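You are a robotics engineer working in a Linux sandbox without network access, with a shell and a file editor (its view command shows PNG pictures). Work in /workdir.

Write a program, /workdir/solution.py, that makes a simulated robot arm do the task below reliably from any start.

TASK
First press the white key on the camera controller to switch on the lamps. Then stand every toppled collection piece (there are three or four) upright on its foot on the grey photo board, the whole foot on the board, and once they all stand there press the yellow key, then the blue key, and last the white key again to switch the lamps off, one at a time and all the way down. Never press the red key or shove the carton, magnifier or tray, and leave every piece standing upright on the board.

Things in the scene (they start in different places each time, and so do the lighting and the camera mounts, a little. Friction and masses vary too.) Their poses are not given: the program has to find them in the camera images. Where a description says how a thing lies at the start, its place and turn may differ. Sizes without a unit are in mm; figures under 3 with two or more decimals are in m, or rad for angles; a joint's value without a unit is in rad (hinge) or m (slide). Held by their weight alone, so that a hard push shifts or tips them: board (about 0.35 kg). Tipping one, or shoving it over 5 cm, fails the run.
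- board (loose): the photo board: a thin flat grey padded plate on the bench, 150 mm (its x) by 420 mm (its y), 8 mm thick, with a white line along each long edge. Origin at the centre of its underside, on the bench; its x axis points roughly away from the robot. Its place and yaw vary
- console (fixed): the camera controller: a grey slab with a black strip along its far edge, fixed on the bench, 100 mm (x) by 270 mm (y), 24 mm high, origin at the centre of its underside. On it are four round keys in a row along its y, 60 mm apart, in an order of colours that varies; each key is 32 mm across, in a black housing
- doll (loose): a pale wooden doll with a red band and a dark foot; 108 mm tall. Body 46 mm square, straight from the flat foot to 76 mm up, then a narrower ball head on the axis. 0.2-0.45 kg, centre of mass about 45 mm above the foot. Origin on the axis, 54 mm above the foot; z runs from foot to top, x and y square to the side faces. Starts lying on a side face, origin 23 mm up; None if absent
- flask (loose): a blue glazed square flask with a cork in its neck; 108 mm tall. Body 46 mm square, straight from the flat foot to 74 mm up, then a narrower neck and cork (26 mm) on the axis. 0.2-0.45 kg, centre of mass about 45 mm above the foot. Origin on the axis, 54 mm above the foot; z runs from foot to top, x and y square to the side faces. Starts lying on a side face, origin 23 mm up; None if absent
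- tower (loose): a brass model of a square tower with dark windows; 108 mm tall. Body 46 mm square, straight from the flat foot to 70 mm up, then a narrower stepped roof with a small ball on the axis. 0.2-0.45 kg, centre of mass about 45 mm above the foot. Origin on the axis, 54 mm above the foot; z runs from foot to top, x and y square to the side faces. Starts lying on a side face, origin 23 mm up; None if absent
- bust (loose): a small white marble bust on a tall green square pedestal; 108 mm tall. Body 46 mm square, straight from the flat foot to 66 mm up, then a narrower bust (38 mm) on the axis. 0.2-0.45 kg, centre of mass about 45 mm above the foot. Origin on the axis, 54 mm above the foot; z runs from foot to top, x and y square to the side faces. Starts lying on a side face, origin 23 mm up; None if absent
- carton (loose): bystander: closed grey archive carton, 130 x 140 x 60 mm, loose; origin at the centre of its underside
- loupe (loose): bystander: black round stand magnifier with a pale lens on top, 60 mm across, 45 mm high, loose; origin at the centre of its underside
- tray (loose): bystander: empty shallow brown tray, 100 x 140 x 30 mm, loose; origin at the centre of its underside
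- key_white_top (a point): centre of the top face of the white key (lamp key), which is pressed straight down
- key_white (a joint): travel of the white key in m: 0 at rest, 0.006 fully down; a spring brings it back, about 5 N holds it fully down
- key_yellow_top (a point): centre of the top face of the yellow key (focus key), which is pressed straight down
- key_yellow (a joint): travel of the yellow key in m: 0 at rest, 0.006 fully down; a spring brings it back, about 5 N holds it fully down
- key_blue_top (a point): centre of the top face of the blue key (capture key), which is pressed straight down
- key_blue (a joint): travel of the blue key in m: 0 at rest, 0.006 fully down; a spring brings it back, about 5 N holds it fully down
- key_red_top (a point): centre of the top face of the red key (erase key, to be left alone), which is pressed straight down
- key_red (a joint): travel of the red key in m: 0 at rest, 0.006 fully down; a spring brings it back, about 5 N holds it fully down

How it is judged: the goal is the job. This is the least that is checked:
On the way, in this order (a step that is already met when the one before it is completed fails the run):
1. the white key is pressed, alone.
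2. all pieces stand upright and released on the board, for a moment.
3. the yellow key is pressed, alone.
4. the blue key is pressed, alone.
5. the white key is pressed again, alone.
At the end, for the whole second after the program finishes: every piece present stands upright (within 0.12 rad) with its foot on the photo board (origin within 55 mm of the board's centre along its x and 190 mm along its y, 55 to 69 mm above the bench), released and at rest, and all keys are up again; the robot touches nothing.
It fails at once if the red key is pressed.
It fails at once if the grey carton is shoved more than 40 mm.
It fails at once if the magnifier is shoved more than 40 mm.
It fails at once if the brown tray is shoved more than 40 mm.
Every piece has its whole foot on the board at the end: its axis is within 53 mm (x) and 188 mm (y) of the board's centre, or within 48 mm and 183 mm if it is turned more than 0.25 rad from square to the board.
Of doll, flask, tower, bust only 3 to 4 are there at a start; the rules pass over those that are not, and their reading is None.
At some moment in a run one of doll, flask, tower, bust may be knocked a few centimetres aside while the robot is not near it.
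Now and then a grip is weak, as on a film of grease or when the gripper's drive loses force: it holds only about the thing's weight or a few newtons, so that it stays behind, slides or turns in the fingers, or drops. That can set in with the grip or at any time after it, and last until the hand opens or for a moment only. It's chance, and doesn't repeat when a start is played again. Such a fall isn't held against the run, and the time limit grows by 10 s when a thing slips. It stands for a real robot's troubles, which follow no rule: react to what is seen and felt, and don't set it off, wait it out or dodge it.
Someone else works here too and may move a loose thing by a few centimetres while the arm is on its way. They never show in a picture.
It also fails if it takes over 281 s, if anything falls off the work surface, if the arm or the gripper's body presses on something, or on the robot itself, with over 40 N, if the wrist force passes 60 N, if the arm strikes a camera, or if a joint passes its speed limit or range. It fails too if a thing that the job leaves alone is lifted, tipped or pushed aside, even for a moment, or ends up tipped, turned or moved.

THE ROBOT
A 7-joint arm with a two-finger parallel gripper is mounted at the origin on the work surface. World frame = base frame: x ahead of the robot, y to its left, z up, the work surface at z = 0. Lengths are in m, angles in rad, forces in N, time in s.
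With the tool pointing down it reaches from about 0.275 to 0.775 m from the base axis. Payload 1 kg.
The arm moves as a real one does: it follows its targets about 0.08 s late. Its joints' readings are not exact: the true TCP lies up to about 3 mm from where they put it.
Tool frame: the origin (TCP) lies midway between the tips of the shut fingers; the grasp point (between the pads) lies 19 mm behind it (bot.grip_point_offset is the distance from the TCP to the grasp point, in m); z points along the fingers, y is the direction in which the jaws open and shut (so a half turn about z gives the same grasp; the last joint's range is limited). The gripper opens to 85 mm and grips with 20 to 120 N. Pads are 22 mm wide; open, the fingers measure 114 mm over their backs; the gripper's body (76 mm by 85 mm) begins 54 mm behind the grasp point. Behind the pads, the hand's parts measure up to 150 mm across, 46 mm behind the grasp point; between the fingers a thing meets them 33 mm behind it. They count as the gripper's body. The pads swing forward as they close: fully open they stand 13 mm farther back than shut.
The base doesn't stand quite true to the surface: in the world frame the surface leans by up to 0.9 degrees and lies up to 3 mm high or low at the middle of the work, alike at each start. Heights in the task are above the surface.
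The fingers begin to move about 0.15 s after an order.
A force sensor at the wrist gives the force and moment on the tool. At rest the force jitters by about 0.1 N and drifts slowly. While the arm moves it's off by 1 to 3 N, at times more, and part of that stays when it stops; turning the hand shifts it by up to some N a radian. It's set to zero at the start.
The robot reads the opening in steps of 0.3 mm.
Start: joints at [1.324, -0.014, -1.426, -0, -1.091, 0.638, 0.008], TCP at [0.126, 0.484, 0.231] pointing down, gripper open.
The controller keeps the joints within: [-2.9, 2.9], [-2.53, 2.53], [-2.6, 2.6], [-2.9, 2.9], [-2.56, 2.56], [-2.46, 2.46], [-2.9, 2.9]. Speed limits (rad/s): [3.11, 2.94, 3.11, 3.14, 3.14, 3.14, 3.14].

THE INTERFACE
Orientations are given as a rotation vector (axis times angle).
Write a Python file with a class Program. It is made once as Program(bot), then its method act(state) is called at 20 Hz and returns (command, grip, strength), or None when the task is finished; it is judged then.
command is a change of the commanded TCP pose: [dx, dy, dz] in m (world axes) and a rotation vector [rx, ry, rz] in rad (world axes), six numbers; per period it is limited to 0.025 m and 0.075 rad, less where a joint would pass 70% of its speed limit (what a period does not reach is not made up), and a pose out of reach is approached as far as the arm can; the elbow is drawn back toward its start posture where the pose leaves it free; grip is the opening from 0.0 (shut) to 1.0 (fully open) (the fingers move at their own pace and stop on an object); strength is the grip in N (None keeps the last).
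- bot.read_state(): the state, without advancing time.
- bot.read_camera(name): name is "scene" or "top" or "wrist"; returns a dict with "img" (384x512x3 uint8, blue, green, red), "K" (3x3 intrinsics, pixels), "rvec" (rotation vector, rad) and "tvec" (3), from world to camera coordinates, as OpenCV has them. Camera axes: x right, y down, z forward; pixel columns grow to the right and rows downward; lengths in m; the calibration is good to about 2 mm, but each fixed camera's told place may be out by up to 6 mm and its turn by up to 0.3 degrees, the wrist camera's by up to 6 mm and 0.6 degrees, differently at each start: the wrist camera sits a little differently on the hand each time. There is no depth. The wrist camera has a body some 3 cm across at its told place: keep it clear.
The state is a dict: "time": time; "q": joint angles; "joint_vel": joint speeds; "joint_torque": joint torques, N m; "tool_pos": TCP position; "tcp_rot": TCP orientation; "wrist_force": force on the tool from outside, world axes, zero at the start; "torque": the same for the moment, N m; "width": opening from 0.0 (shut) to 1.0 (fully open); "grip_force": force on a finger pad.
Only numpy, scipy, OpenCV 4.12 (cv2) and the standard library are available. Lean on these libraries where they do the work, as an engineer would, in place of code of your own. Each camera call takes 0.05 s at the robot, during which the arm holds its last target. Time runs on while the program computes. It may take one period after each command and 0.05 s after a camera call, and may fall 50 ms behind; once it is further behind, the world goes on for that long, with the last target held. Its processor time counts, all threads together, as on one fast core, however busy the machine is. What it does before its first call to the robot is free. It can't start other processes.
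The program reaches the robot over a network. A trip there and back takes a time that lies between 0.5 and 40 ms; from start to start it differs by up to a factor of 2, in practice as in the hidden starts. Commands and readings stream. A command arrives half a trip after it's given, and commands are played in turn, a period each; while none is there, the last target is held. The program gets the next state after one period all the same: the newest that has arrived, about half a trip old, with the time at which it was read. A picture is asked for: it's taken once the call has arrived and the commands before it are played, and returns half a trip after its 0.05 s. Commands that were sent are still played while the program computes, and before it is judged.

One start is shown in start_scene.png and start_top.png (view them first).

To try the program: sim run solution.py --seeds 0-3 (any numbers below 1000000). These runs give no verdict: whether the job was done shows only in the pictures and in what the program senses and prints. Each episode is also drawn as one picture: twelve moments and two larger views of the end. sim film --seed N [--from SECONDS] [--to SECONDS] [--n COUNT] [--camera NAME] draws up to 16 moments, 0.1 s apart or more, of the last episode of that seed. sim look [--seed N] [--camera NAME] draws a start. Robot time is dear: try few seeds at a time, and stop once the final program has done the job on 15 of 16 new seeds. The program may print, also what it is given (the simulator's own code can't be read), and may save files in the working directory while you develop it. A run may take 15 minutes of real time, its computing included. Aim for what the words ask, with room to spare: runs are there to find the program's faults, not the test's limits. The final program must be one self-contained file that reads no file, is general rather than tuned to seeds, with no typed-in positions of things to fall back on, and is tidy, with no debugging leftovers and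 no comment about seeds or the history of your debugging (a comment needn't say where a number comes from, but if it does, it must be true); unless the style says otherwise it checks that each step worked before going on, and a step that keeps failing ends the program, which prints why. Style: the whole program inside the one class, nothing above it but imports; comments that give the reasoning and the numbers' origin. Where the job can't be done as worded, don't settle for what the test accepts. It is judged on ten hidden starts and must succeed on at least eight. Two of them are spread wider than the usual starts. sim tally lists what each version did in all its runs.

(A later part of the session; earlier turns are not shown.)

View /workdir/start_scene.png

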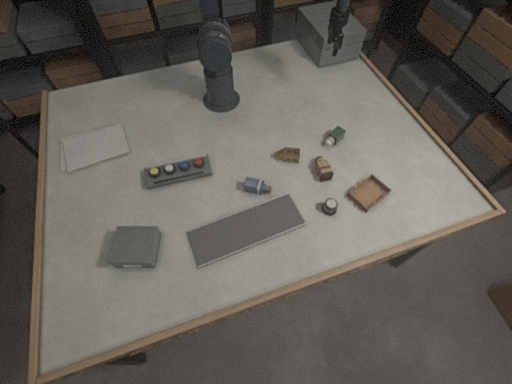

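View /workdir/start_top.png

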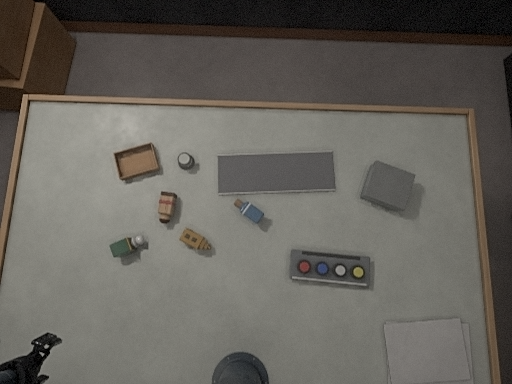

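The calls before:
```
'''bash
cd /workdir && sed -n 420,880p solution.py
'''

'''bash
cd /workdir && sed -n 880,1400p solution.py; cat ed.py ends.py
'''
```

```text
        """The cheapest free way to take one of several like holds, or None. In a tight spot the hand
        opens less and goes in off centre."""
        bearing = np.arctan2(piece[1], piece[0])
        piece = np.r_[piece[:3], bearing + (piece[3] - bearing + np.pi) % (2 * np.pi) - np.pi, piece[4]]
        centred = np.array([self.hand_for(piece, hold) for hold in holds])
        if self.joints_for(centred[0]) is None:
            return None
        best = None
        for slack, aside in ((.015, 0), (.011, 0), (.008, 0), (.008, .003), (.008, -.003), (.005, 0),
                             (.006, .003), (.006, -.003), (.003, 0)):
            inner = slack - abs(aside)
            if best and best.cost < self.risk(inner):
                break
            hands = centred + np.r_[aside * self.frame(piece)[:3, 1], 0, 0]
            spheres = self.hand_spheres(thickness + 2 * slack)
            gaps = np.minimum(self.clearance(hands, spheres, [name, "board"]),
                              self.clearance(self.raised(hands, .02), spheres, [name, "board"]))
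            below = np.minimum(self.headroom(hands, spheres),
                               self.clearance(hands, spheres, set(self.things) - {"board"}))
            total = np.where((gaps > .002) & (below > .004), costs + self.risk(gaps) + self.risk(inner), np.inf)
            k = np.argmin(total)
            if total[k] < (best.cost if best else np.inf):
                best = SimpleNamespace(cost=total[k], hand=hands[k], hold=holds[k], gap=min(gaps[k], inner),
                                       thickness=thickness, opening=thickness + 2 * slack)
        if best is None or any(self.joints_for(pose) is None for pose in self.approach(best.hand)):
            return None
        # Turning the hand takes time; once at a stand-off, change plans only for a real gain.
        best.cost += 0.4 * abs(best.hand[3] - self.pose[3]) + 3 * (not self.at_standoff(best))
        standoff_gap = self.clearance(self.approach(best.hand)[0], self.hand_spheres(best.opening))[0]
        return best if standoff_gap > .005 else None

    def body_grips(self, name, leans):
        """The best grip on a piece's body for each lean and way round, cheapest first."""
        pose, grips = self.things[name], []
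        for side, lean in itertools.product((1, -1), leans):
            holds, costs = [], []
            for along, shallow in itertools.product((.052, .060, .044, .034), (0, .006, .012)):
                # The body's top edge must stay 4 mm short of the finger links, 33 mm behind the grasp point.
                least = self.HALF - (.029 - (self.SHOULDER[name] - along) * np.sin(lean)) / np.cos(lean)
                above = max(least, .006) + shallow
                if above < .021:
                    holds.append(self.hold_for(side, lean, along, above))
                    costs.append(80 * abs(along - .052) + 150 * (above - .006) + 3 * abs(lean - .7))
            grips += [self.best_grip(name, piece, holds, np.array(costs), 2 * self.HALF)
                      for piece in self.ways_round(pose, side)]
        return sorted(filter(None, grips), key=lambda grip: grip.cost)

    def head_grips(self, name, leans):
        """Grips on the last 22 mm of a piece's narrow head: less sure, but they need less room."""
        grips = [self.best_grip(name, piece, [self.hold_for(side, lean, .097, .002)], np.full(1, 6.), self.HEAD[name])
                 for side, lean in itertools.product((1, -1), leans)
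                 for piece in self.ways_round(self.things[name], side)]
        return list(filter(None, grips))

    @staticmethod
    def ways_round(pose, side):
        """The ways to write a square piece's pose that suit a hold from the given side."""
        if pose[4]:
            return [pose if side > 0 else np.r_[pose[:3], pose[3] + np.pi, -pose[4]]]
        return [pose + [0, 0, 0, k * np.pi / 2, 0] for k in range(4)]

    def board_spots(self, name):
        """Poses to stand a piece on the board, with costs. The row starts at the console's end, so that
        nothing is carried over a standing piece. Best is the centre line, 90 mm from the next piece,
        which leaves room for the fingers and 5 cm to spare at the ends; if a knock has used up some
        of the length, the pieces still to come share what is left."""
        board = self.things["board"]
        onward = -np.sign(self.on_board(self.things["console"])[1])
        others = [self.things[other] for other in self.PIECES if other in self.things and other != name]
        standing = [self.on_board(pose) for pose in others if not pose[4] and abs(self.on_board(pose)[0]) < .075]
        front = max((onward * y for _, y in standing), default=-1)
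        spacing = np.clip((.15 - front) / (len(others) - len(standing) + 1), .07, .09)
        places = [(0, y) for y in np.linspace(-.165, .165, 23)]
        places += itertools.product((-.025, .025), np.linspace(-.165, .165, 12))
        spots = []
        for x, y in places:
            nearest = min((np.linalg.norm(place - (x, y)) for place in standing), default=1)
            if nearest < .055:
                continue
            cost = 40 * (.135 + onward * y) + 150 * (abs(x) + max(0, abs(y) - .135) + max(0, spacing - nearest))
            pose = self.resting(name, board[:2] + self.frame(board)[:2, :2] @ (x, y), board[3])
            spots += [(cost + 0.7 * abs(np.sin(2 * turn)), pose + [0, 0, 0, turn, 0])
                      for turn in np.arange(-9, 10) * np.pi / 8]
        least = min(cost for cost, _ in spots)
        return [(cost - least, pose) for cost, pose in spots]

    def bench_spots(self, name, hold, pitch):
        """Poses to leave a piece on the bench for another grip, with costs. At mid reach with the head
        to the arm's left it can be taken with any lean, as the wrist motor then swings up."""
        spots = []
        lowest = self.piece_spheres(name, [0, 0, 0, 0, pitch])[:, 2].min()
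        for reach, bearing, turn in itertools.product((.38, .45, .52, .59), np.arange(-.3, 1.11, .175),
                                                      np.arange(-3, 4) * np.pi / 4):
            xy = reach * np.array([np.cos(bearing), np.sin(bearing)])
            cost = 15 * abs(reach - .47) + 4 * (1 - np.sin(turn) * np.sign(hold[4]))
            if xy[0] > .3:  # nearer in, the parked arm would hide it
                spots.append((cost, np.array([*xy, self.bench(xy) - lowest, bearing + turn, pitch])))
        return spots

    def best_drop(self, name, hold, start, spots):
        """The cheapest of the spots that the hand can bring a held piece to and leave again, or None."""
        costs, pieces = map(np.array, zip(*spots))
        hands = self.hand_for(pieces, hold)
        # Leaning towards the base spares reach, but keep some 0.6 rad off the singular lean.
        inward = -np.sin(hands[:, 4]) * np.cos(hands[:, 3] - np.arctan2(hands[:, 1], hands[:, 0]))
        off = np.arccos(np.minimum(1, inward * np.sin(self.SINGULAR_LEAN)
                                   + np.cos(hands[:, 4]) * np.cos(self.SINGULAR_LEAN)))
        costs = (costs + 3 * np.linalg.norm(hands[:, :2] - start[:2], axis=1) + 0.5 * np.abs(hands[:, 3] - start[3])
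                 - 1.5 * inward + 8 * np.maximum(0, .6 - off))
        wrists = hands[:, :3] + self.LINKS[6, 2] * self.frame(hands)[:, :3, 2]
        in_reach = np.linalg.norm(wrists - self.LINKS[1], axis=1) < self.LINKS[2:6, 2].sum() - .03
        load = self.piece_spheres(name, hold)
        # Opening wide is the safer way to leave a piece; between close neighbours the hand opens less.
        openings = {opening: self.hand_spheres(opening) for opening in (.074, .060)}
        best = None
        for k in sorted(np.flatnonzero(in_reach & (off > .15)), key=costs.__getitem__):
            if best and best.cost < costs[k] + 0.3:
                break
            room = self.clearance(hands[k], load, [name] + ["board"] * int(self.done(pieces[k])))[0]
            # On the bench a piece needs room all round to be gripped again.
            if room < (.009 if self.done(pieces[k]) else .035):
                continue
            way = self.approach(hands[k])
            for opening, spheres in openings.items():
                gap = min(room, self.clearance(way, spheres, [name]).min(), self.headroom(way, spheres).min() + .005)
                cost = costs[k] + 3 * self.risk(gap) + self.risk(opening / 2 - self.HALF)
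                if gap > .006 and (best is None or cost < best.cost):
                    if any(self.joints_for(pose) is None for pose in way[::-2]):
                        break
                    best = SimpleNamespace(cost=cost, hand=hands[k], piece=pieces[k], opening=opening)
        return best

    def plan_carry(self, name, to_board):
        """The cheapest grip that lets a piece be stood on the board, or else moved to a better place."""
        best, pose = None, self.things[name]
        extra = 0 if to_board else 16  # moving a piece first costs a whole second round
        grips = self.body_grips(name, (.26, .38, .5, .62, .76, .9, 1.05) if to_board else (0, .3, .6, 1.05))
        if not pose[4]:  # a standing piece hangs upright from its head
            grips += self.head_grips(name, (1.0, 1.3))
        for grip in sorted(grips, key=lambda grip: grip.cost):
            if best and grip.cost + extra > best.cost - 1:
                break
            pitch = pose[4] * np.sign(grip.hold[4])
            spots = self.board_spots(name) if to_board else self.bench_spots(name, grip.hold, pitch)
            drop = self.best_drop(name, grip.hold, grip.hand, spots)
            if drop is None:
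                continue
            grip.cost += drop.cost + extra
            grip.to_board, grip.pull = to_board, None
            if best is None or grip.cost < best.cost:
                best = grip
        return best

    def plan_pull(self, name):
        """A grip on the narrow head of a hemmed-in lying piece, and a way to drag it clear, or None."""
        pose = self.things[name]
        if not pose[4]:
            return None
        grips = self.head_grips(name, [0])
        best, best_room = None, self.clearance(pose, self.piece_spheres(name, np.zeros(5)), [name])[0] + .01
        for grip, heading, length in itertools.product(grips, np.arange(-4, 5) * np.pi / 8, (.05, .08)):
            pull = length * np.array([np.cos(pose[3] + heading), np.sin(pose[3] + heading), 0, 0, 0])
            path = np.linspace(grip.hand, grip.hand + pull, 9)
            room = self.clearance(path, self.piece_spheres(name, grip.hold), [name])
            worth = room[-1] - .006 * abs(heading) - .1 * length  # pulled lengthwise it swings least
            if (worth > best_room and room.min() > min(room[0] - .001, .006)
                    and self.clearance(path, self.hand_spheres(grip.opening), [name, "board"]).min() > .002
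                    and self.joints_for(path[-1]) is not None):
                best, best_room = SimpleNamespace(**vars(grip), pull=pull), worth
                best.cost += 9
        return best

    def plan(self, name):
        """The best thing to do next with a piece, or None."""
        direct = self.plan_carry(name, True)
        if direct and direct.gap > .004:
            return direct
        options = [direct, self.plan_carry(name, False), self.plan_pull(name)]
        return min(filter(None, options), key=lambda option: option.cost, default=None)

    # ------------------------------------------------------------------ motion

    def command_to(self, pose):
        target = self.frame(pose)
        turn = Rotation.from_matrix(target[:3, :3] @ self.commanded[:3, :3].T).as_rotvec()
        command = np.r_[target[:3, 3] - self.commanded[:3, 3], turn]
        self.pose, self.commanded = np.array(pose), target
        return command

    def wait(self, seconds):
        for _ in range(round(seconds / self.PERIOD)):
            yield np.zeros(6)

    def lag(self):
        """The command that would take the hand from where it is to where it should be."""
        hand = self.measured_hand()
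        return np.r_[self.commanded[:3, 3] - hand[:3, 3],
                     Rotation.from_matrix(self.commanded[:3, :3] @ hand[:3, :3].T).as_rotvec()]

    def settle(self):
        """Waits, in free air, for the arm to arrive. If it never does, the controller has dropped part
        of a move, and that part is sent again."""
        for tick in range(24):
            yield np.zeros(6)
            miss = np.linalg.norm(self.lag() * [1, 1, 1, .1, .1, .1])
            if tick >= 2 and miss < (.0015 if tick < 8 else .003):
                return
        yield from [self.lag() / 12] * 12
        yield from self.wait(0.4)

    def move(self, waypoints, speed, blend=0.5, guard=np.inf):
        """Follows waypoints. Returns False, and stops, if the wrist force changes by more than `guard`."""
        force = np.array(self.state["wrist_force"])
        for pose in self.timed([self.pose, *waypoints], speed, blend):
            yield self.command_to(pose)
            if np.linalg.norm(self.state["wrist_force"] - force) > guard:
                yield self.command_to(self.raised(self.pose, .002 - self.lag()[2]))
                return False
        return True

    def travel(self, goal, load=None):
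        """Goes to a pose by a free route, braking if a load falls out. Returns whether there was a route."""
        path = self.route(goal, load)
        if path is None:
            return False
        for pose in path:
            stride = pose - self.pose
            yield self.command_to(pose)
            if load is not None and self.width() < .01:
                for share in (.8, .6, .4, .2):
                    yield self.command_to(self.pose + share * stride)
                break
        yield from self.settle()
        return True

    def go(self, goal):
        """Travels with an empty hand, climbing out first if there is no route from here."""
        for _ in range(3):
            if (yield from self.travel(goal)):
                return
            yield from self.move([self.raised(self.pose, .06)], .15)
            yield from self.move([self.pose * [1, 1, 1, 1, .6]], .15)
        raise self.Failed(f"no free way to {goal[:3].round(2)}")

    def feel_down(self, depth, force):
        """Creeps down until something pushes back with `force`, then takes back the overshoot. Returns
        whether that happened, and the (height, upward force) readings. Contact stiffens by about
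        15 N/mm and the arm reacts some 0.15 s late, so 8 mm/s adds less than 20 N."""
        readings = []
        for pose in self.timed([self.pose, self.raised(self.pose, -depth)], .008, 0.25):
            yield self.command_to(pose)
            readings.append((self.state["tool_pos"][2], self.state["wrist_force"][2]))
            if readings[-1][1] - np.median([up for _, up in readings[:10]]) > force:
                yield self.command_to(self.raised(self.pose, .0008))
                return True, np.array(readings)
        return False, np.array(readings)

    def set_fingers(self, opening):
        """Orders an opening and waits until the fingers have stopped."""
        self.opening = opening
        yield from self.wait(0.25)
        for _ in range(15):
            before = self.width()
            yield from self.wait(0.1)
            if abs(self.width() - before) < .0005:
                return

    # ------------------------------------------------------------------ vision

    def look(self, camera):
        """Takes a picture (with the arm at rest) and works out its colours and what the arm hides."""
        shot = self.bot.read_camera(camera)
        place = np.linalg.inv(self.rigid(shot["rvec"], shot["tvec"]))
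        if camera == "wrist":
            hand = place @ np.linalg.inv(self.told_mount)
            place = hand @ self.mount
        else:
            hand = self.measured_hand()
            place[:3, 3] += self.camera_shift[camera]
        view = SimpleNamespace(camera=camera, hand=hand, K=np.array(shot["K"]), eye=place[:3, 3])
        view.P = view.K @ np.linalg.inv(place)[:3]
        view.bgr = cv2.GaussianBlur(shot["img"].astype(np.float32), (0, 0), 0.9 if camera == "wrist" else 0.5)
        blue, green, red = cv2.split(view.bgr)
        # Colour differences over brightness hardly change in shadow; the 15 calms noise in the dark.
        light = (blue + green + red) / 3 + 15
        view.colour = cv2.merge([(red - green) / light, (green - blue) / light, light])
        # The brightest third of the greyish pixels is mostly bench: take that as neutral.
        sample = view.colour[::8, ::8].reshape(-1, 3)
        sample = sample[np.hypot(sample[:, 0], sample[:, 1]) < 0.15]
        bench = np.median(sample[sample[:, 2] >= np.percentile(sample[:, 2], 67)], axis=0)
        view.colour -= np.float32([*bench[:2], 0])
        view.colour /= np.float32([self.VIVIDNESS[camera], self.VIVIDNESS[camera], bench[2]])
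        view.free = self.unhidden(view)
        # From afar the board's tint bleeds into the pieces on it, so take it out before judging paint.
        view.paint = view.colour.copy()
        if camera != "wrist" and "board" in self.things:
            board = cv2.fillConvexPoly(0 * view.free, self.box_outline(view, "board"), 1)
            if np.any(board * view.free):
                tint = np.median(view.colour[board * view.free > 0][:, :2], axis=0)
                view.paint[..., :2] -= cv2.GaussianBlur(board, (0, 0), 1)[..., None] * tint
        return view

    @staticmethod
    def project(view, points):
        """Pixels and depths of world points."""
        image = points @ view.P[:, :3].T + view.P[:, 3]
        depth = np.maximum(image[..., 2:], 0.01)
        return image[..., :2] / depth, depth[..., 0]

    def unhidden(self, view):
        """1 where a picture shows the field and the robot does not hide it, else 0."""
        free = np.ones(view.bgr.shape[:2], np.float32)
        if view.camera != "wrist":
            corners = [(*(self.FIELD[0] + self.FIELD[1] * side), .03) for side in itertools.product((-1, 1), repeat=2)]
            free = cv2.fillConvexPoly(0 * free, cv2.convexHull(np.int32(self.project(view, np.array(corners))[0])), 1)
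        outline = self.finger_outline(self.width())
        for side, k in itertools.product((-1, 1), range(len(outline) - 1)):
            corners = np.array([(across * half, side * y, z) for half, inner, back, z in outline[k:k + 2]
                                for y in (inner, back) for across in (-1, 1)])
            pixels, _ = self.project(view, self.transform(view.hand, corners))
            cv2.fillConvexPoly(free, cv2.convexHull(np.int32(pixels)), 0)
        if view.camera != "wrist":
            # Balls along the links and round the motors, a little oversize.
            places, axes, _ = self.forward(self.state["q"])
            ends = np.vstack([places[1:6], places[6] + .1 * view.hand[:3, 2]])
            motors = self.motor_spheres(places, axes)
            centres = np.vstack([*np.linspace(places[:6], ends, 9), motors[:, :3]])
            radii = np.r_[np.tile((.09, .11, .11, .085, .085, .055), 9), motors[:, 3] + .025]
            for pixel, depth, radius in zip(*self.project(view, centres), radii):
                cv2.circle(free, np.int32(pixel).tolist(), int(view.K[0, 0] * radius / depth), 0, -1)
        return free

    def visible_share(self, view, name, pose):
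        """The share of a thing's corners that are in the picture and not behind the robot."""
        pixels, _ = self.project(view, self.transform(self.frame(pose), self.models[name].corners[:, :3]))
        return cv2.remap(view.free, np.float32(pixels[None]), None, cv2.INTER_NEAREST).mean()

    def flatten(self, view, image, centre, half, yaw, height, cell, border=cv2.BORDER_CONSTANT):
        """Resamples an image onto a level grid (columns along its x) at a height above the bench.
        Also returns the matrix from (column, row, 1) to the world."""
        turn = self.frame([0, 0, 0, yaw, 0])[:3, :2]
        corner = np.r_[centre[:2], self.bench(centre) + height] - turn @ half
        to_world = np.c_[turn * cell, corner]
        flat = cv2.warpPerspective(image, view.P @ np.vstack([to_world, [0, 0, 1]]),
                                   np.int32(2 * np.asarray(half) / cell + 1.5).tolist(),
                                   flags=cv2.INTER_LINEAR | cv2.WARP_INVERSE_MAP, borderMode=border)
        return flat, to_world

    def scan(self, name, respond, yaws):
        """The place and yaw where `respond(centre, half, yaw, cell)` peaks: first coarsely over the
        field, or near where the thing last was, then finely."""
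        centre, half = self.FIELD[0], self.FIELD[1] + [.1, 0]
        close = np.array(self.SIZES[name][:2]) / 2
        if name in self.things:
            centre, half, yaws = self.things[name], close + .10, self.things[name][3] + np.arange(-.36, .37, .06)
        for cell in (.005, .002):
            peaks = []
            for yaw in yaws:
                response, to_world = respond(centre, half, yaw, cell)
                if name in self.things and cell > .004:
                    # With an end hidden by the arm a shadow may fit as well, so favour the old place.
                    row, column = np.array(response.shape) // 2
                    response[row - 1:row + 2, column - 1:column + 2] *= 1.15
                _, value, _, at = cv2.minMaxLoc(response)
                peaks.append((value, yaw, to_world @ [*at, 1]))
            _, yaw, centre = max(peaks, key=lambda peak: peak[0])
            half, yaws = close + .02, yaw + np.arange(-.06, .061, .012)
        return self.resting(name, centre, yaw)

    def find_slab(self, name, views):
        """The board or the carton: grey on grey, so found by the four edges of its top (the board is
        darker and bluer inside). Each step is capped, so length counts rather than contrast."""
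        size = self.SIZES[name]
        images = []
        for view in views:
            a, b, light = cv2.split(view.colour)
            images.append(cv2.merge([np.log(light), 8 * b, self.unclaimed(view, name) * (np.hypot(a, b) < .13)]))

        def respond(centre, half, yaw, cell):
            edges = 0
            for view, image in zip(views, images):
                flat, to_world = self.flatten(view, image, centre, half, yaw, size[2], cell)
                sides = []
                for k, sign in itertools.product((0, 1), (-1, 1)):
                    step = sign * round(.0045 / cell)
                    rise = np.roll(flat[..., :2], -step, 1 - k) - np.roll(flat[..., :2], step, 1 - k)
                    rise = np.clip(rise, -.08, .3) if name == "board" else np.minimum(np.abs(rise), .15)
                    rise = (rise[..., 0] + rise[..., 1]) * (flat[..., 2] > .99)
                    length = int(size[1 - k] / cell) | 1
                    along = cv2.blur(rise, (length, 1) if k else (1, length), borderType=cv2.BORDER_CONSTANT)
                    shift = np.eye(2, 3)
                    # The board's dark face ends at the white lines, some 7 mm inside its long edges.
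                    shift[k, 2] = -sign * (size[k] / 2 - (.007 if name == "board" and k == 0 else 0)) / cell
                    sides.append(cv2.warpAffine(along, shift, along.shape[::-1]))
                edges = edges + np.array(sides)
            # The root makes four fair edges beat two strong ones.
            return np.sqrt(np.maximum(edges, 0)).sum(axis=0), to_world

        return self.scan(name, respond, np.arange(-1.2, 1.21, .06 if name == "board" else .12))

    def key_response(self, view, centre, half, yaw, cell):
        """How much each spot looks like a key: a bright disc of 16 mm radius in a black ring."""
        flat, to_world = self.flatten(view, view.bgr, centre, half, yaw, self.KEY_HEIGHT - .002, cell,
                                      cv2.BORDER_REPLICATE)
        bright = np.log(np.maximum.reduce(cv2.split(flat)) + 10)
        n = int(.023 / cell) + 1
        radius = np.hypot(*np.mgrid[-n:n + 1, -n:n + 1]) * cell
        disc, ring = radius < .0155, (radius > .017) & (radius < .023)
        return cv2.filter2D(bright, -1, disc / disc.sum() - ring / ring.sum()), bright, to_world

    def find_console(self, view):
        """The console, as the place where even the weakest of four keys in a row shows best."""
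        def respond(centre, half, yaw, cell):
            response, _, to_world = self.key_response(view, centre, half, yaw, cell)
            keys = np.array([np.roll(response, round(y / cell), 0) for y in self.KEY_ROW])
            return keys.min(axis=0) + 0.3 * keys.mean(axis=0), to_world

        return self.scan("console", respond, np.arange(-1.56, 1.57, .06))

    def key_tops(self, console):
        return self.transform(self.frame(console), np.array([(0, y, self.KEY_HEIGHT) for y in self.KEY_ROW]))

    def key_order(self, view):
        """Each colour's place in the row of keys."""
        pixels, _ = self.project(view, self.key_tops(self.things["console"]))
        seen = np.array([cv2.getRectSubPix(view.bgr, (3, 3), pixel.tolist()).mean(axis=(0, 1)) for pixel in pixels])
        seen /= seen.max(axis=1, keepdims=True)
        misfit = np.linalg.norm(np.array(list(self.KEY_BGR.values()))[:, None] - seen, axis=2)
        return dict(zip(self.KEY_BGR, linear_sum_assignment(misfit ** 2)[1]))

    def key_pixels(self, view):
        """The centres of the keys that show whole in a wrist picture, by place in the row."""
        found, cell = {}, .0007
        for index, top in enumerate(self.key_tops(self.things["console"])):
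            response, bright, to_world = self.key_response(view, top, np.full(2, .045), 0, cell)
            rim = round(.023 / cell)
            column, row = np.add(cv2.minMaxLoc(response[rim:-rim, rim:-rim])[3], rim)
            distance = np.hypot(*(np.indices(bright.shape) - np.reshape([row, column], (2, 1, 1)))) * cell
            level = (np.median(bright[distance < .014]) + np.median(bright[np.abs(distance - .020) < .002])) / 2
            rows, columns = np.nonzero((bright > level) & (distance < .020))
            if not 0.8 < len(rows) * cell ** 2 / (np.pi * .016 ** 2) < 1.3 or response[row, column] < 0.25:
                continue
            centre = to_world @ [columns.mean(), rows.mean(), 1]
            if self.flatten(view, view.free, centre, np.full(2, .018), 0, self.KEY_HEIGHT, .006)[0].min() > .99:
                found[index] = self.project(view, centre)[0]
        return found

    def build_model(self, name):
        """A thing's corners in its own frame, and which of them make up each painted part."""
        corners, parts, windows = [], [], []
        drop = self.CENTRE if name in self.PIECES else 0
        paints = sorted({part[1] for part in self.SHAPES[name]}) + ["window"] * (name == "tower")
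        for count, paint, bottom, top, *halves in self.SHAPES[name]:
            angles = (np.arange(count) + .5) * 2 * np.pi / count
            ring = np.c_[np.cos(angles), np.sin(angles)] * (np.sqrt(2) if count == 4 else 1)
            parts.append((slice(len(corners), len(corners) + 2 * count), paints.index(paint) + 1,
                          bottom / 1000 - drop, top / 1000 - drop))
            corners += [(*xy, z) for z, half in zip((bottom, top), halves) for xy in ring * half]
        if name == "tower":
            half, spans = self.WINDOWS
            for (i, j), span in itertools.product(((1, 0), (0, 1), (-1, 0), (0, -1)), spans):
```

```text
            for (i, j), span in itertools.product(((1, 0), (0, 1), (-1, 0), (0, -1)), spans):
                windows.append((slice(len(corners), len(corners) + 4), i, j))
                corners += [(23 * i + t * j, 23 * j + t * i, z) for t in (-half, half) for z in span]
        corners = np.c_[np.array(corners) / 1000 - [0, 0, drop], np.ones(len(corners))]
        tallest = max(self.SHAPES[name], key=lambda part: part[3] - part[2])
        return SimpleNamespace(corners=corners, parts=parts, windows=windows, paints=paints,
                               main_paint=paints.index(tallest[1]))

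    def draw(self, name, matrix, projection, eye, shape):
        """A picture of a thing's paint numbers. Its parts are convex and stacked along its axis, so
        painting them in order of distance along that axis hides what should be hidden."""
        model = self.models[name]
        image = model.corners @ (projection @ matrix).T
        pixels = np.int32(16 * image[:, :2] / np.maximum(image[:, 2:], .01))
        x, y, z = ((eye - matrix[:3, 3]) @ matrix[:3, :3]).tolist()
        canvas = np.zeros(shape, np.uint8)
        for corners, paint, _, _ in sorted(model.parts, key=lambda part: -max(part[2] - z, z - part[3])):
            cv2.fillConvexPoly(canvas, cv2.convexHull(pixels[corners]), paint, shift=4)
        for corners, i, j in model.windows:
            if i * x + j * y > self.HALF:
                cv2.fillConvexPoly(canvas, cv2.convexHull(pixels[corners]), len(model.paints), shift=4)
        return canvas

    def unclaimed(self, view, sought):
        """The view's unhidden pixels, without those of the things that `sought` could be taken for."""
        free = view.free.copy()
        names = {"board": [], "carton": ["console", "board", "tray", "loupe"], "tray": ["console"],
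                 "loupe": ["console", "board"]}.get(sought, ["console", "tray"])
        if view.camera == "wrist" and sought not in self.things:
            return free  # a piece in the hand is in front of them all
        for name in set(names) & set(self.things):
            cv2.fillConvexPoly(free, self.box_outline(view, name), 0)
        return free

    def box_outline(self, view, name):
        corners = np.array(list(itertools.product((-.5, .5), (-.5, .5), (0, 1)))) * self.SIZES[name]
        if name == "console":
            corners[1::2, :2] *= (.45, .85)  # only the keys are this high
        pixels, _ = self.project(view, self.transform(self.frame(self.things[name]), corners))
        return cv2.convexHull(np.int32(pixels + .5))

    def evidence(self, name, colour, cell):
        """For each of a thing's paints, how much each pixel speaks for (up to 1) or against (down to
        -1) showing that paint. Another paint of the same thing counts as neither."""
        paints, close = self.models[name].paints, cell < .001
        a, b, light = cv2.split(colour)
        saturation, hue = cv2.cartToPolar(a, b, angleInDegrees=True)
        grey = np.clip((.16 - saturation) / .1, 0, 1)
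        if name == "loupe":
            dark = np.clip((.75 - light) / .3, 0, 1)
            return np.array([2 * dark * grey - 1, 2 * (1 - dark) * grey - 1])
        match = {}
        for paint in set(paints) & set(self.PAINTS):
            centre, tolerance, half = self.PAINTS[paint]
            half *= 1 if close else .8  # from afar, blur thins the colours
            off = np.abs(hue - centre)
            off, strength = cv2.pow(np.minimum(off, 360 - off) / tolerance, 6), cv2.pow(saturation / half, 3)
            match[paint] = strength / (1 + strength) / (1 + off)
        if name == "doll":  # its foot and hair differ from its wood mainly by being dark
            match["brown"] *= np.clip((.85 - light) / .25, 0, 1)
        anywhere = np.max(list(match.values()), axis=0)
        gain = {paint: value + anywhere - 1 for paint, value in match.items()}
        gain["pale"] = 0.3 * (grey - 1)  # looks like the bench, so it can only speak against
        # Small marks that tell doll from tower and head from foot count extra.
        if name == "doll":
            gain["red"] = 4 * match["red"] - 1.5
        if name == "bust":
            gain["gilt"] += 1.5 * match["gilt"]
            gain["marble"] = gain["pale"]
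        if name == "bust" and not close:  # seen from afar on the dark board, its head is a bright spot
            around = cv2.morphologyEx(light, cv2.MORPH_OPEN, np.ones((int(.04 / cell) | 1,) * 2))
            gain["marble"] += 0.7 * grey * np.clip((light / (around + .01) - 1.25) / .25, 0, 1)
        if name == "tower":
            around = cv2.morphologyEx(light, cv2.MORPH_CLOSE, np.ones((int(.02 / cell) | 1,) * 2))
            # Close up the windows are grey; from afar they blur into spots of darker brass.
            window = np.clip((1 - light / (around + .01)) / .25, 0, 1) * (grey if close else 1)
            gain["window"] = 3.5 * window - 1.5
        # Glare bleaches paint, so what is brighter than the bench hardly speaks against it.
        gains = np.array([gain[paint] for paint in paints])
        return np.maximum(gains, gains * np.clip((1.2 - light) / .15, .25, 1))

    def scorer(self, name, views, centre, radius=0.11, carrier=np.eye(4)):
        """A function that scores a pose (in the frame `carrier`) of a thing near `centre`: the
        evidence summed over its drawn outline, in units of a piece's side (46 x 108 mm) per view."""
        patches = []
        for view in views:
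            cell = .0006 if view.camera == "wrist" else .0014
            size = int(2 * radius / cell)
            pixel, depth = self.project(view, centre[:3])
            zoom = depth / view.K[0, 0] / cell
            crop = np.array([[zoom, 0, size / 2 - zoom * pixel[0]], [0, zoom, size / 2 - zoom * pixel[1]], [0, 0, 1]])
            colour, free = (cv2.warpAffine(image, crop[:2], (size, size))
                            for image in (view.paint, self.unclaimed(view, name)))
            patches.append((crop @ view.P, view.eye, self.evidence(name, colour, cell) * free, cell ** 2))

        def score(pose, combine=np.mean):
            matrix, totals = carrier @ self.frame(pose), []
            for projection, eye, gains, area in patches:
                canvas = self.draw(name, matrix, projection, eye, gains.shape[1:])
                x, y, w, h = cv2.boundingRect(canvas)
                box = np.s_[y:y + h, x:x + w]
                totals.append(area * sum(gain[box][canvas[box] == paint].sum() for paint, gain in enumerate(gains, 1)))
            return float(combine(totals)) / (2 * self.HALF * self.TALL)

        return score

    @staticmethod
    def polish(score, pose, steps, tolerance=0.08):
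        """Climbs to the best pose nearby. `steps` are the first strides; 0 keeps a coordinate fixed."""
        basis = np.diag(steps)[np.nonzero(steps)]
        simplex = np.vstack([np.zeros(len(basis)), np.eye(len(basis))])
        best = minimize(lambda u: -score(pose + u @ basis), simplex[0], method="Nelder-Mead",
                        options=dict(initial_simplex=simplex, xatol=tolerance, fatol=.02, maxfev=35 * len(basis)))
        return -best.fun, pose + best.x @ basis

    def candidates(self, name, views, area, count):
        """Fits of a thing, as (score, pose), best first, at up to `count` spots of
        an area that are most like it in colour."""
        cell, heat = .005, 0
        paint = self.models[name].main_paint
        for view in views:
            image = cv2.merge([view.paint, self.unclaimed(view, name)])
            flat, to_world = self.flatten(view, image, *area, 0, .035, cell)
            heat = heat + np.maximum(self.evidence(name, flat[..., :3], cell)[paint], 0) * flat[..., 3]
        heat = cv2.blur(heat, ({"tray": 19, "loupe": 13}.get(name, 9),) * 2)
        fits = []
        for _ in range(count):
            _, value, _, at = cv2.minMaxLoc(heat)
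            if value < 0.12:
                break
            spot = to_world @ [*at, 1]
            score = self.scorer(name, views, spot)
            pose = self.fit_at(name, score, spot)
            # Glare seldom spoils two views at once, so the better one counts more.
            value = (score(pose) + score(pose, max)) / 2
            # Less evidence will do for a piece known to exist, and for a thing that is where it was.
            value += .12 * (name in self.gripped)
            value += .12 * (name in self.things and np.linalg.norm((pose - self.things[name])[:3]) < .018)
            # More is needed where the wrist camera has already looked in vain.
            value -= .25 * (name in self.refuted and np.linalg.norm((pose - self.refuted[name])[:2]) < .025)
            fits.append((value, pose))
            cv2.circle(heat, at, 13, 0, -1)
        return sorted(fits, key=lambda fit: -fit[0])

    def fit_at(self, name, score, spot):
        """The best pose of a thing resting near a spot, however it is turned."""
        def best_turn(yaws, pitch):
            return max((self.resting(name, spot, yaw, pitch) for yaw in yaws), key=score)

        def best_fit(starts):
            return max((self.polish(score, pose, [.008, .008, 0, .2, 0], .25) for pose in starts),
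                       key=lambda fit: fit[0])[1]

        yaws = np.arange(16) * np.pi / 8
        starts = [best_turn(yaws[:8], 0)]
        if name in self.PIECES:  # a body is nearly a cube, so try its head on every side
            lying = best_turn(yaws, np.pi / 2)
            starts += [lying + [0, 0, 0, turn, 0] for turn in yaws[::4]]
        if name in self.things and np.linalg.norm(self.things[name][:2] - spot[:2]) < .05:
            starts.append(self.things[name])
        pose = best_fit(starts)
        if pose[4]:  # bands and windows can catch a fit end for end, or one mark along
            along = np.r_[self.frame(pose)[:2, 2], 0, 0, 0]
            pose = best_fit(max((pose + shift * along + [0, 0, 0, turn, 0] for shift in np.linspace(-.032, .032, 17)),
                                key=score) for turn in (0, np.pi))
        return self.polish(score, self.resting(name, pose, *pose[3:]), [.003, .003, 0, .08, 0])[1]

    def survey(self):
        """Finds everything loose with the fixed cameras."""
        views = [self.look("top"), self.look("scene")]
        self.things["board"] = self.find_slab("board", views)
        for name, count in (("tray", 2), ("loupe", 6)):  # shadows are as dark as the loupe
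            if name in self.things:
                self.follow(name, views)
                continue
            fits = self.candidates(name, views, self.FIELD, count)
            if fits and fits[0][0] > self.SEEN:
                self.things[name] = fits[0][1]
        self.things["carton"] = self.find_slab("carton", views)
        options = [[fit for fit in self.candidates(name, views, self.FIELD, 3) if fit[0] > self.SEEN] + [(0, None)]
                   for name in self.PIECES]

        # Doll and tower are alike in colour, so choose for all pieces together, no two on one spot.
        def possible(choice):
            poses = [pose for _, pose in choice if pose is not None]
            return not any(self.overlap(a, b) for a, b in itertools.combinations(poses, 2))

        choices = sorted(itertools.product(*options), key=lambda choice: -sum(value for value, _ in choice))
        chosen = next(filter(possible, choices))
        found = {name: pose for name, (_, pose) in zip(self.PIECES, chosen) if pose is not None}
        # A piece that does not show stays an obstacle where it was, until the wrist camera has looked.
        self.unseen = set(self.PIECES) & set(self.things) - set(found)
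        self.things.update(found)

    def follow(self, name, views):
        """Updates a thing if it now fits clearly better somewhere nearby. Returns whether it does."""
        last = self.things[name]
        for value, pose in self.candidates(name, views, (last, np.full(2, .12)), 2)[:1]:
            score = self.scorer(name, views, (pose + last) / 2, .14)
            apart = np.linalg.norm((pose - last)[:3]) > .008
            if value > self.SEEN and apart and score(last) < 0.9 * score(pose) - .05:
                self.things[name] = pose
                return True
        return False

    def check_moved(self):
        """Checks with the fixed cameras whether the board or anything near the hand has been moved."""
        views = [self.look("top"), self.look("scene")]
        board = self.find_slab("board", views)
        moved = [np.any(np.abs(board - self.things["board"])[[0, 1, 3]] > (.010, .012, .05))]
        if moved[0]:
            self.things["board"] = board
        moved += [self.follow(name, views) for name in self.models
                  if name in self.things and np.linalg.norm((self.things[name] - self.pose)[:2]) < .25]
        return any(moved)

    def look_closely(self, name):
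        """Refines a piece and its neighbours with the wrist camera. Returns whether the piece shows."""
        view, last = self.look("wrist"), self.things[name]
        fits = self.candidates(name, [view], (last, np.full(2, .09)), 2)
        self.unseen.discard(name)
        if not fits or fits[0][0] < self.SEEN:
            self.refuted[name] = self.things.pop(name)
            return False
        self.things[name] = fits[0][1]
        for other in set(self.models) & set(self.things) - {name}:
            pose = self.things[other]
            if np.linalg.norm((pose - last)[:2]) < .16 and self.visible_share(view, other, pose) > .6:
                value, refined = self.polish(self.scorer(other, [view], pose), pose, [.003, .003, 0, .06, 0])
                if value > self.SEEN and np.linalg.norm((refined - pose)[:2]) < .01:
                    self.things[other] = refined
        return True

    def load_edges(self, view, name, hold):
        """The level edges of a held piece in a wrist picture. Any slip moves them up or down, whereas
        a change of light only alters their strength, which is therefore capped."""
        a, b, light = cv2.split(view.colour)
        slope = cv2.Sobel(cv2.merge([3 * a, 3 * b, np.log(light)]), -1, 0, 1, scale=1 / 8)
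        edges = np.minimum(np.linalg.norm(cv2.blur(slope, (7, 1)), axis=2), .06)
        outline = self.draw(name, view.hand @ self.frame(hold), view.P, view.eye, light.shape)
        inside = cv2.erode(cv2.dilate(outline, np.ones((21, 1))), np.ones((1, 25))) > 0
        return (edges - cv2.blur(edges, (1, 31)))[inside]

    def look_at_load(self, name, hold):
        """A piece's pose in the fingers: `hold` itself if it has not slipped, None if it is gone.
        Between the pads it can only slide in their plane and turn about the jaw axis."""
        if self.width() < .01:
            return None
        view = self.look("wrist")
        before, now = (self.load_edges(each, name, hold) for each in (self.load_view, view))
        # Unmoved, a piece correlates by over 0.4 seen from its head and over 0.6 seen from its side.
        if before @ now > (0.38 if hold[4] > 0 else 0.56) * np.linalg.norm(before) * np.linalg.norm(now):
            return hold
        self.load_view = view
        grasp = np.array([0, 0, self.bot.grip_point_offset])
        centre = self.transform(view.hand, grasp[None])[0]
        close = self.scorer(name, [view], centre, carrier=view.hand)
        # The wrist camera sees only one end of the piece; the fixed ones rule out gross mistakes.
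        far = self.scorer(name, [self.look("top"), self.look("scene")], centre, carrier=view.hand)

        def score(pose):  # where the pictures leave the turn open, take it to be small
            return close(pose) + 0.7 * far(pose) - 0.1 * min(abs(pose[4] - hold[4]), .35)

        fits = []
        for turn, slide in itertools.product((0, -.4, .4, -.8, .8, -1.3, 1.3), (0, .015)):
            place = grasp + self.frame([0, 0, 0, 0, turn])[:3, :3] @ (hold[:3] - grasp) - slide * view.hand[2, :3]
            fits.append(self.polish(score, np.r_[place, 0, hold[4] + turn], [.006, 0, -.006, 0, .15], .3))
        value, seen = self.polish(score, max(fits, key=lambda fit: fit[0])[1], [.003, 0, .003, 0, .08])
        if value < 0.05:
            return None
        slipped = np.any(np.abs(seen - hold)[[0, 2, 4]] > (.005, .005, .1)) and score(hold) < value - .06
        return seen if slipped else hold

    def solve_mount(self, views):
        """Adjusts the wrist camera's place on the hand and the console's pose until the keys project
        to where they were seen. Returns whether they then do, to within a pixel."""
        sightings = [(view, index, pixel) for view in views for index, pixel in self.key_pixels(view).items()]
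        if len(sightings) < 6:
            return False
        # How far each unknown may be off: the camera's turn and place, the console's place and yaw.
        doubt = np.array([.006] * 3 + [.004] * 3 + [.02, .02, .006, .1])

        def adjusted(u):
            x = u * doubt
            return self.mount @ self.rigid(x[:3], x[3:6]), self.things["console"] + [*x[6:], 0]

        def misses(u):
            mount, console = adjusted(u)
            # A key's outline takes in its side wall, so its centre lies a little below the top.
            keys = np.c_[self.key_tops(console) - [0, 0, .002], np.ones(4)]
            images = [(view.K @ np.linalg.solve(view.hand @ mount, keys[index])[:3], pixel)
                      for view, index, pixel in sightings]
            return np.concatenate([image[:2] / image[2] - pixel for image, pixel in images])

        u = least_squares(lambda u: np.r_[misses(u), u], np.zeros(len(doubt)), loss="soft_l1").x
        if np.median(np.abs(misses(u))) > 1:
            return False
        self.mount, self.things["console"] = adjusted(u)
        return True

    # ------------------------------------------------------------------ geometry

    @staticmethod
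    def frame(pose):
        """The 4x4 matrix of a pose, or of each pose in an array."""
        pose = np.asarray(pose, float)
        cy, sy = np.cos(pose[..., 3]), np.sin(pose[..., 3])
        cp, sp = np.cos(pose[..., 4]), np.sin(pose[..., 4])
        o = 0 * cy
        rows = np.array([cy * cp, -sy, cy * sp, pose[..., 0], sy * cp, cy, sy * sp, pose[..., 1],
                         -sp, o, cp, pose[..., 2], o, o, o, o + 1])
        return rows.T.reshape(pose.shape[:-1] + (4, 4))

    @staticmethod
    def rigid(rotvec, shift):
        matrix = np.eye(4)
        matrix[:3, :3] = cv2.Rodrigues(np.array(rotvec, float))[0]
        matrix[:3, 3] = np.ravel(shift)
        return matrix

    @staticmethod
    def transform(matrix, points):
        return points @ np.swapaxes(matrix[..., :3, :3], -1, -2) + matrix[..., None, :3, 3]

    @staticmethod
    def raised(pose, height):
        return pose + np.array([0, 0, height, 0, 0])

    def backed_off(self, pose, distance):
        """The hand's pose drawn back along its own axis."""
        return np.r_[pose[:3] + distance * self.frame(pose)[:3, 2], pose[3:]]

    def hand_for(self, piece, hold):
        """The hand's pose that puts a piece at `piece`, if its pose in the hand's frame is `hold`."""
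        hand = piece - np.array([0, 0, 0, 0, hold[4]])
        hand[..., :3] -= self.frame(hand)[..., :3, :3] @ hold[:3]
        return hand

    def measured_hand(self):
        matrix = self.rigid(self.state["tcp_rot"], self.state["tool_pos"])
        matrix[:3, :3] = matrix[:3, :3] @ self.TOOL_TO_HAND
        return matrix

    def width(self):
        return self.state["width"] * self.FULL_OPENING

    def bench(self, xy):
        """Height of the leaning bench at a point or points."""
        return self.plane[0] + (np.asarray(xy)[..., :2] - self.FIELD[0]) @ self.plane[1:]

    def note_bench(self, xy, height, error):
        """Refits the bench's plane with one more measured height. The first three rows hold it to
        what the task allows: 3 mm up or down and 0.9 degrees of lean."""
        self.heights.append(np.r_[1, xy[:2] - self.FIELD[0], height] / error)
        rows = np.vstack([np.eye(3, 4) / [[.003], [.012], [.012]], self.heights])
        self.plane = np.linalg.lstsq(rows[:, :3], rows[:, 3], rcond=None)[0]

    def on_board(self, xy):
        """A point's x and y in the board's frame."""
        board = self.things["board"]
        return (xy[:2] - board[:2]) @ self.frame(board)[:2, :2]

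    def resting(self, name, xy, yaw, pitch=0.0):
        """The pose of a thing at rest on the bench or, for a piece over the board, on the board."""
        z = self.bench(xy)
        if name in self.PIECES:
            z += self.HALF if pitch else self.CENTRE
            if np.all(np.abs(self.on_board(xy)) < np.array(self.SIZES["board"][:2]) / 2):
                z += self.SIZES["board"][2]
        return np.array([xy[0], xy[1], z, yaw, pitch])

    def forward(self, q):
        """The joints' places (the last is the TCP), their axes and the hand's rotation."""
        turn, place, places, axes = np.eye(3), np.zeros(3), [], []
        for link, axis, angle in zip(self.LINKS, self.AXES, q):
            place = place + turn @ link
            places.append(place)
            axes.append(turn @ axis)
            turn = turn @ cv2.Rodrigues(axis * angle)[0]
        return np.array(places), np.array(axes), turn * [-1, 1, -1]

    @staticmethod
    def motor_spheres(places, axes):
        """The motors of joints 5 and 6, which stick out sideways; sizes are measured in pictures."""
        return np.array([(*places[4] + .05 * axes[4], .075), (*places[4] - .05 * axes[4], .075),
                         (*places[5] - .09 * axes[5], .065)])

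    def joints_for(self, pose, q=None):
        """The joints for a pose, or None if the arm can't take it with room to spare. Coming from `q`
        the controller moves the joints least; its pull towards the start posture takes many seconds,
        so that only decides when no `q` is given."""
        gain = 0.0
        if q is None:
            bearing = np.arctan2(pose[1], pose[0])
            q, gain = np.r_[bearing, self.posture[1:6], bearing - pose[3]], 0.4
        goal = self.frame(pose)
        for _ in range(25):
            places, axes, turn = self.forward(q)
            error = np.r_[goal[:3, 3] - places[6], cv2.Rodrigues(goal[:3, :3] @ turn.T)[0].ravel()]
            jacobian = np.vstack([np.cross(axes, places[6] - places).T, axes.T])
            pull = gain * (self.posture - q)
            step = pull + jacobian.T @ np.linalg.solve(jacobian @ jacobian.T + 1e-7 * np.eye(6),
                                                       error - jacobian @ pull)
            size = np.abs(step).max()
            q = q + step * min(1, 0.4 / (size + 1e-9))
            if size < 0.01:
                # Stay off joint limits, singularities and the base; goals get more room than paths.
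                spare, least = (0.2, 0.09) if gain else (0.05, 0.055)
                fine = (np.all(np.abs(q) < self.JOINT_RANGE - spare) and abs(q[3]) < 1.6 - spare
                        and np.linalg.svd(jacobian, compute_uv=False)[-1] > least
                        and np.hypot(*places[5, :2]) > 0.22 + spare / 10)
                motors = self.motor_spheres(places, axes)
                lowest = np.min(motors[:, 2] - motors[:, 3])
                if fine and lowest < .15:  # low enough to meet a standing piece
                    fine = min(lowest, self.clearance(np.zeros(5), motors)[0]) > .01 + spare / 10
                return q if fine else None
        return None

    def finger_outline(self, opening):
        """Stations along a finger, tip first: half width, inner face, back, height above the TCP.
        They follow the task's gripper sizes; the pads swing on a link about 57.5 mm long, which
        gives the stated 13 mm between open and shut."""
        a = opening / 2
        z = .0572 - np.sqrt(.0575 ** 2 - (a - .0057) ** 2)
        return np.array([(.011, a, a + .008, z), (.011, a, a + .0145, z + .020), (.011, a, a + .0145, z + .036),
                         (.019, a, a + .033, z + .050), (.019, .02, .066, .105)])

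    def hand_spheres(self, opening):
        """The hand as rows of (x, y, z, radius): dense at the fingertips, coarse further up."""
        outline = self.finger_outline(opening)
        stations = np.vstack([np.linspace(a, b, 4, endpoint=False) for a, b in zip(outline, outline[1:])])
        rows = [(across * half, side * y, z, 0) for half, inner, back, z in stations for y in (inner, back)
                for side in (-1, 1) for across in ((-1, -.5, 0, .5, 1) if y == back else (-1, 1))]
        ring = np.linspace(0, 2 * np.pi, 12, endpoint=False)
        rows += [(.040 * np.cos(a), .045 * np.sin(a), z, .002) for z in (.075, .1, .125, .15) for a in ring]
        # The last link, the wrist and the camera.
        rows += [(0, 0, .19, .05), (0, 0, .23, .05), (0, 0, .312, .07), (*self.mount[:3, 3], .024)]
        return np.array(rows)

    def piece_spheres(self, name, pose):
        """Points on a piece's outline, as spheres without radius."""
        levels = [(z, self.HALF) for z in np.linspace(0, self.SHOULDER[name], 5)] + [(.092, .016), (self.TALL, .012)]
        points = np.array([(i * half, j * half, z - self.CENTRE) for z, half in levels
                           for i in (-1, 0, 1) for j in (-1, 0, 1) if i or j])
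        return np.c_[self.transform(self.frame(pose), points), np.zeros(len(points))]

    def overlap(self, first, second):
        """Whether two poses of pieces share space: each is taken as three undersize discs on its axis."""
        axis, radii = np.outer([-.024, .005, .045], [0, 0, 1]), np.array([.018, .018, .008])
        a, b = (self.transform(self.frame(pose), axis)[:, :2] for pose in (first, second))
        return np.any(np.linalg.norm(a[:, None] - b, axis=2) < radii[:, None] + radii)

    def boxes(self, name):
        """A thing as boxes (centre height, half sizes) in its own frame. What must be left alone is
        made 3 mm larger all round."""
        if name in self.PIECES:
            top = self.SHOULDER[name]
            return [(top / 2 - self.CENTRE, (self.HALF, self.HALF, top / 2)),
                    ((top + self.TALL) / 2 - self.CENTRE, (.016, .016, (self.TALL - top) / 2))]
        half = np.array(self.SIZES[name]) / 2
        return [(half[2], half + (0 if name == "board" else .003))]

    def clearance(self, poses, spheres, ignore=()):
        """For each pose, the least distance (up to 5 cm) from spheres carried at it to the things."""
        points = self.transform(self.frame(np.atleast_2d(poses)), spheres[:, :3])
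        radii = np.broadcast_to(spheres[:, 3], points.shape[:2])
        least = np.full(points.shape[:2], 0.05)
        for name, pose in self.things.items():
            if name in ignore:
                continue
            span = np.linalg.norm(self.SIZES.get(name, (.14,))) / 2 + .06 + radii
            near = (np.abs(points[..., 0] - pose[0]) < span) & (np.abs(points[..., 1] - pose[1]) < span)
            local = self.frame(pose)[:3, :3].T @ (points[near] - pose[:3]).T
            for height, half in self.boxes(name):
                out = np.abs(local - [[0], [0], [height]]) - np.reshape(half, (3, 1))
                distance = np.linalg.norm(np.maximum(out, 0), axis=0) + np.minimum(out.max(axis=0), 0)
                least[near] = np.minimum(least[near], distance - radii[near])
        return least.min(axis=1)

    def headroom(self, poses, spheres):
        """For each pose, the least height of the spheres above the bench."""
        points = self.transform(self.frame(np.atleast_2d(poses)), spheres[:, :3])
        return (points[..., 2] - spheres[:, 3] - self.bench(points)).min(axis=1)
def sub(f,a,b):
    s=open(f).read(); assert s.count(a)==1,(s.count(a),a); open(f,'w').write(s.replace(a,b))
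def between(f,a,b,new):
    s=open(f).read(); assert s.count(a)==1,(s.count(a),a); i=s.index(a); j=s.index(b,i+1); open(f,'w').write(s[:i]+new+s[j:])
from u import *
import re
O=[]
for s,f in re.findall(r'seed (\d+) drawn, picture: (\S+)',open('last.txt').read()):
    im=cv2.imread(f)[675+90:675+370,660:1160];im=cv2.resize(im,None,fx=1.3,fy=1.3,interpolation=cv2.INTER_CUBIC);cv2.putText(im,s,(5,25),0,.9,(0,255,255),2);O.append(im)
mont(O,3,'z.png');print(len(O))
```

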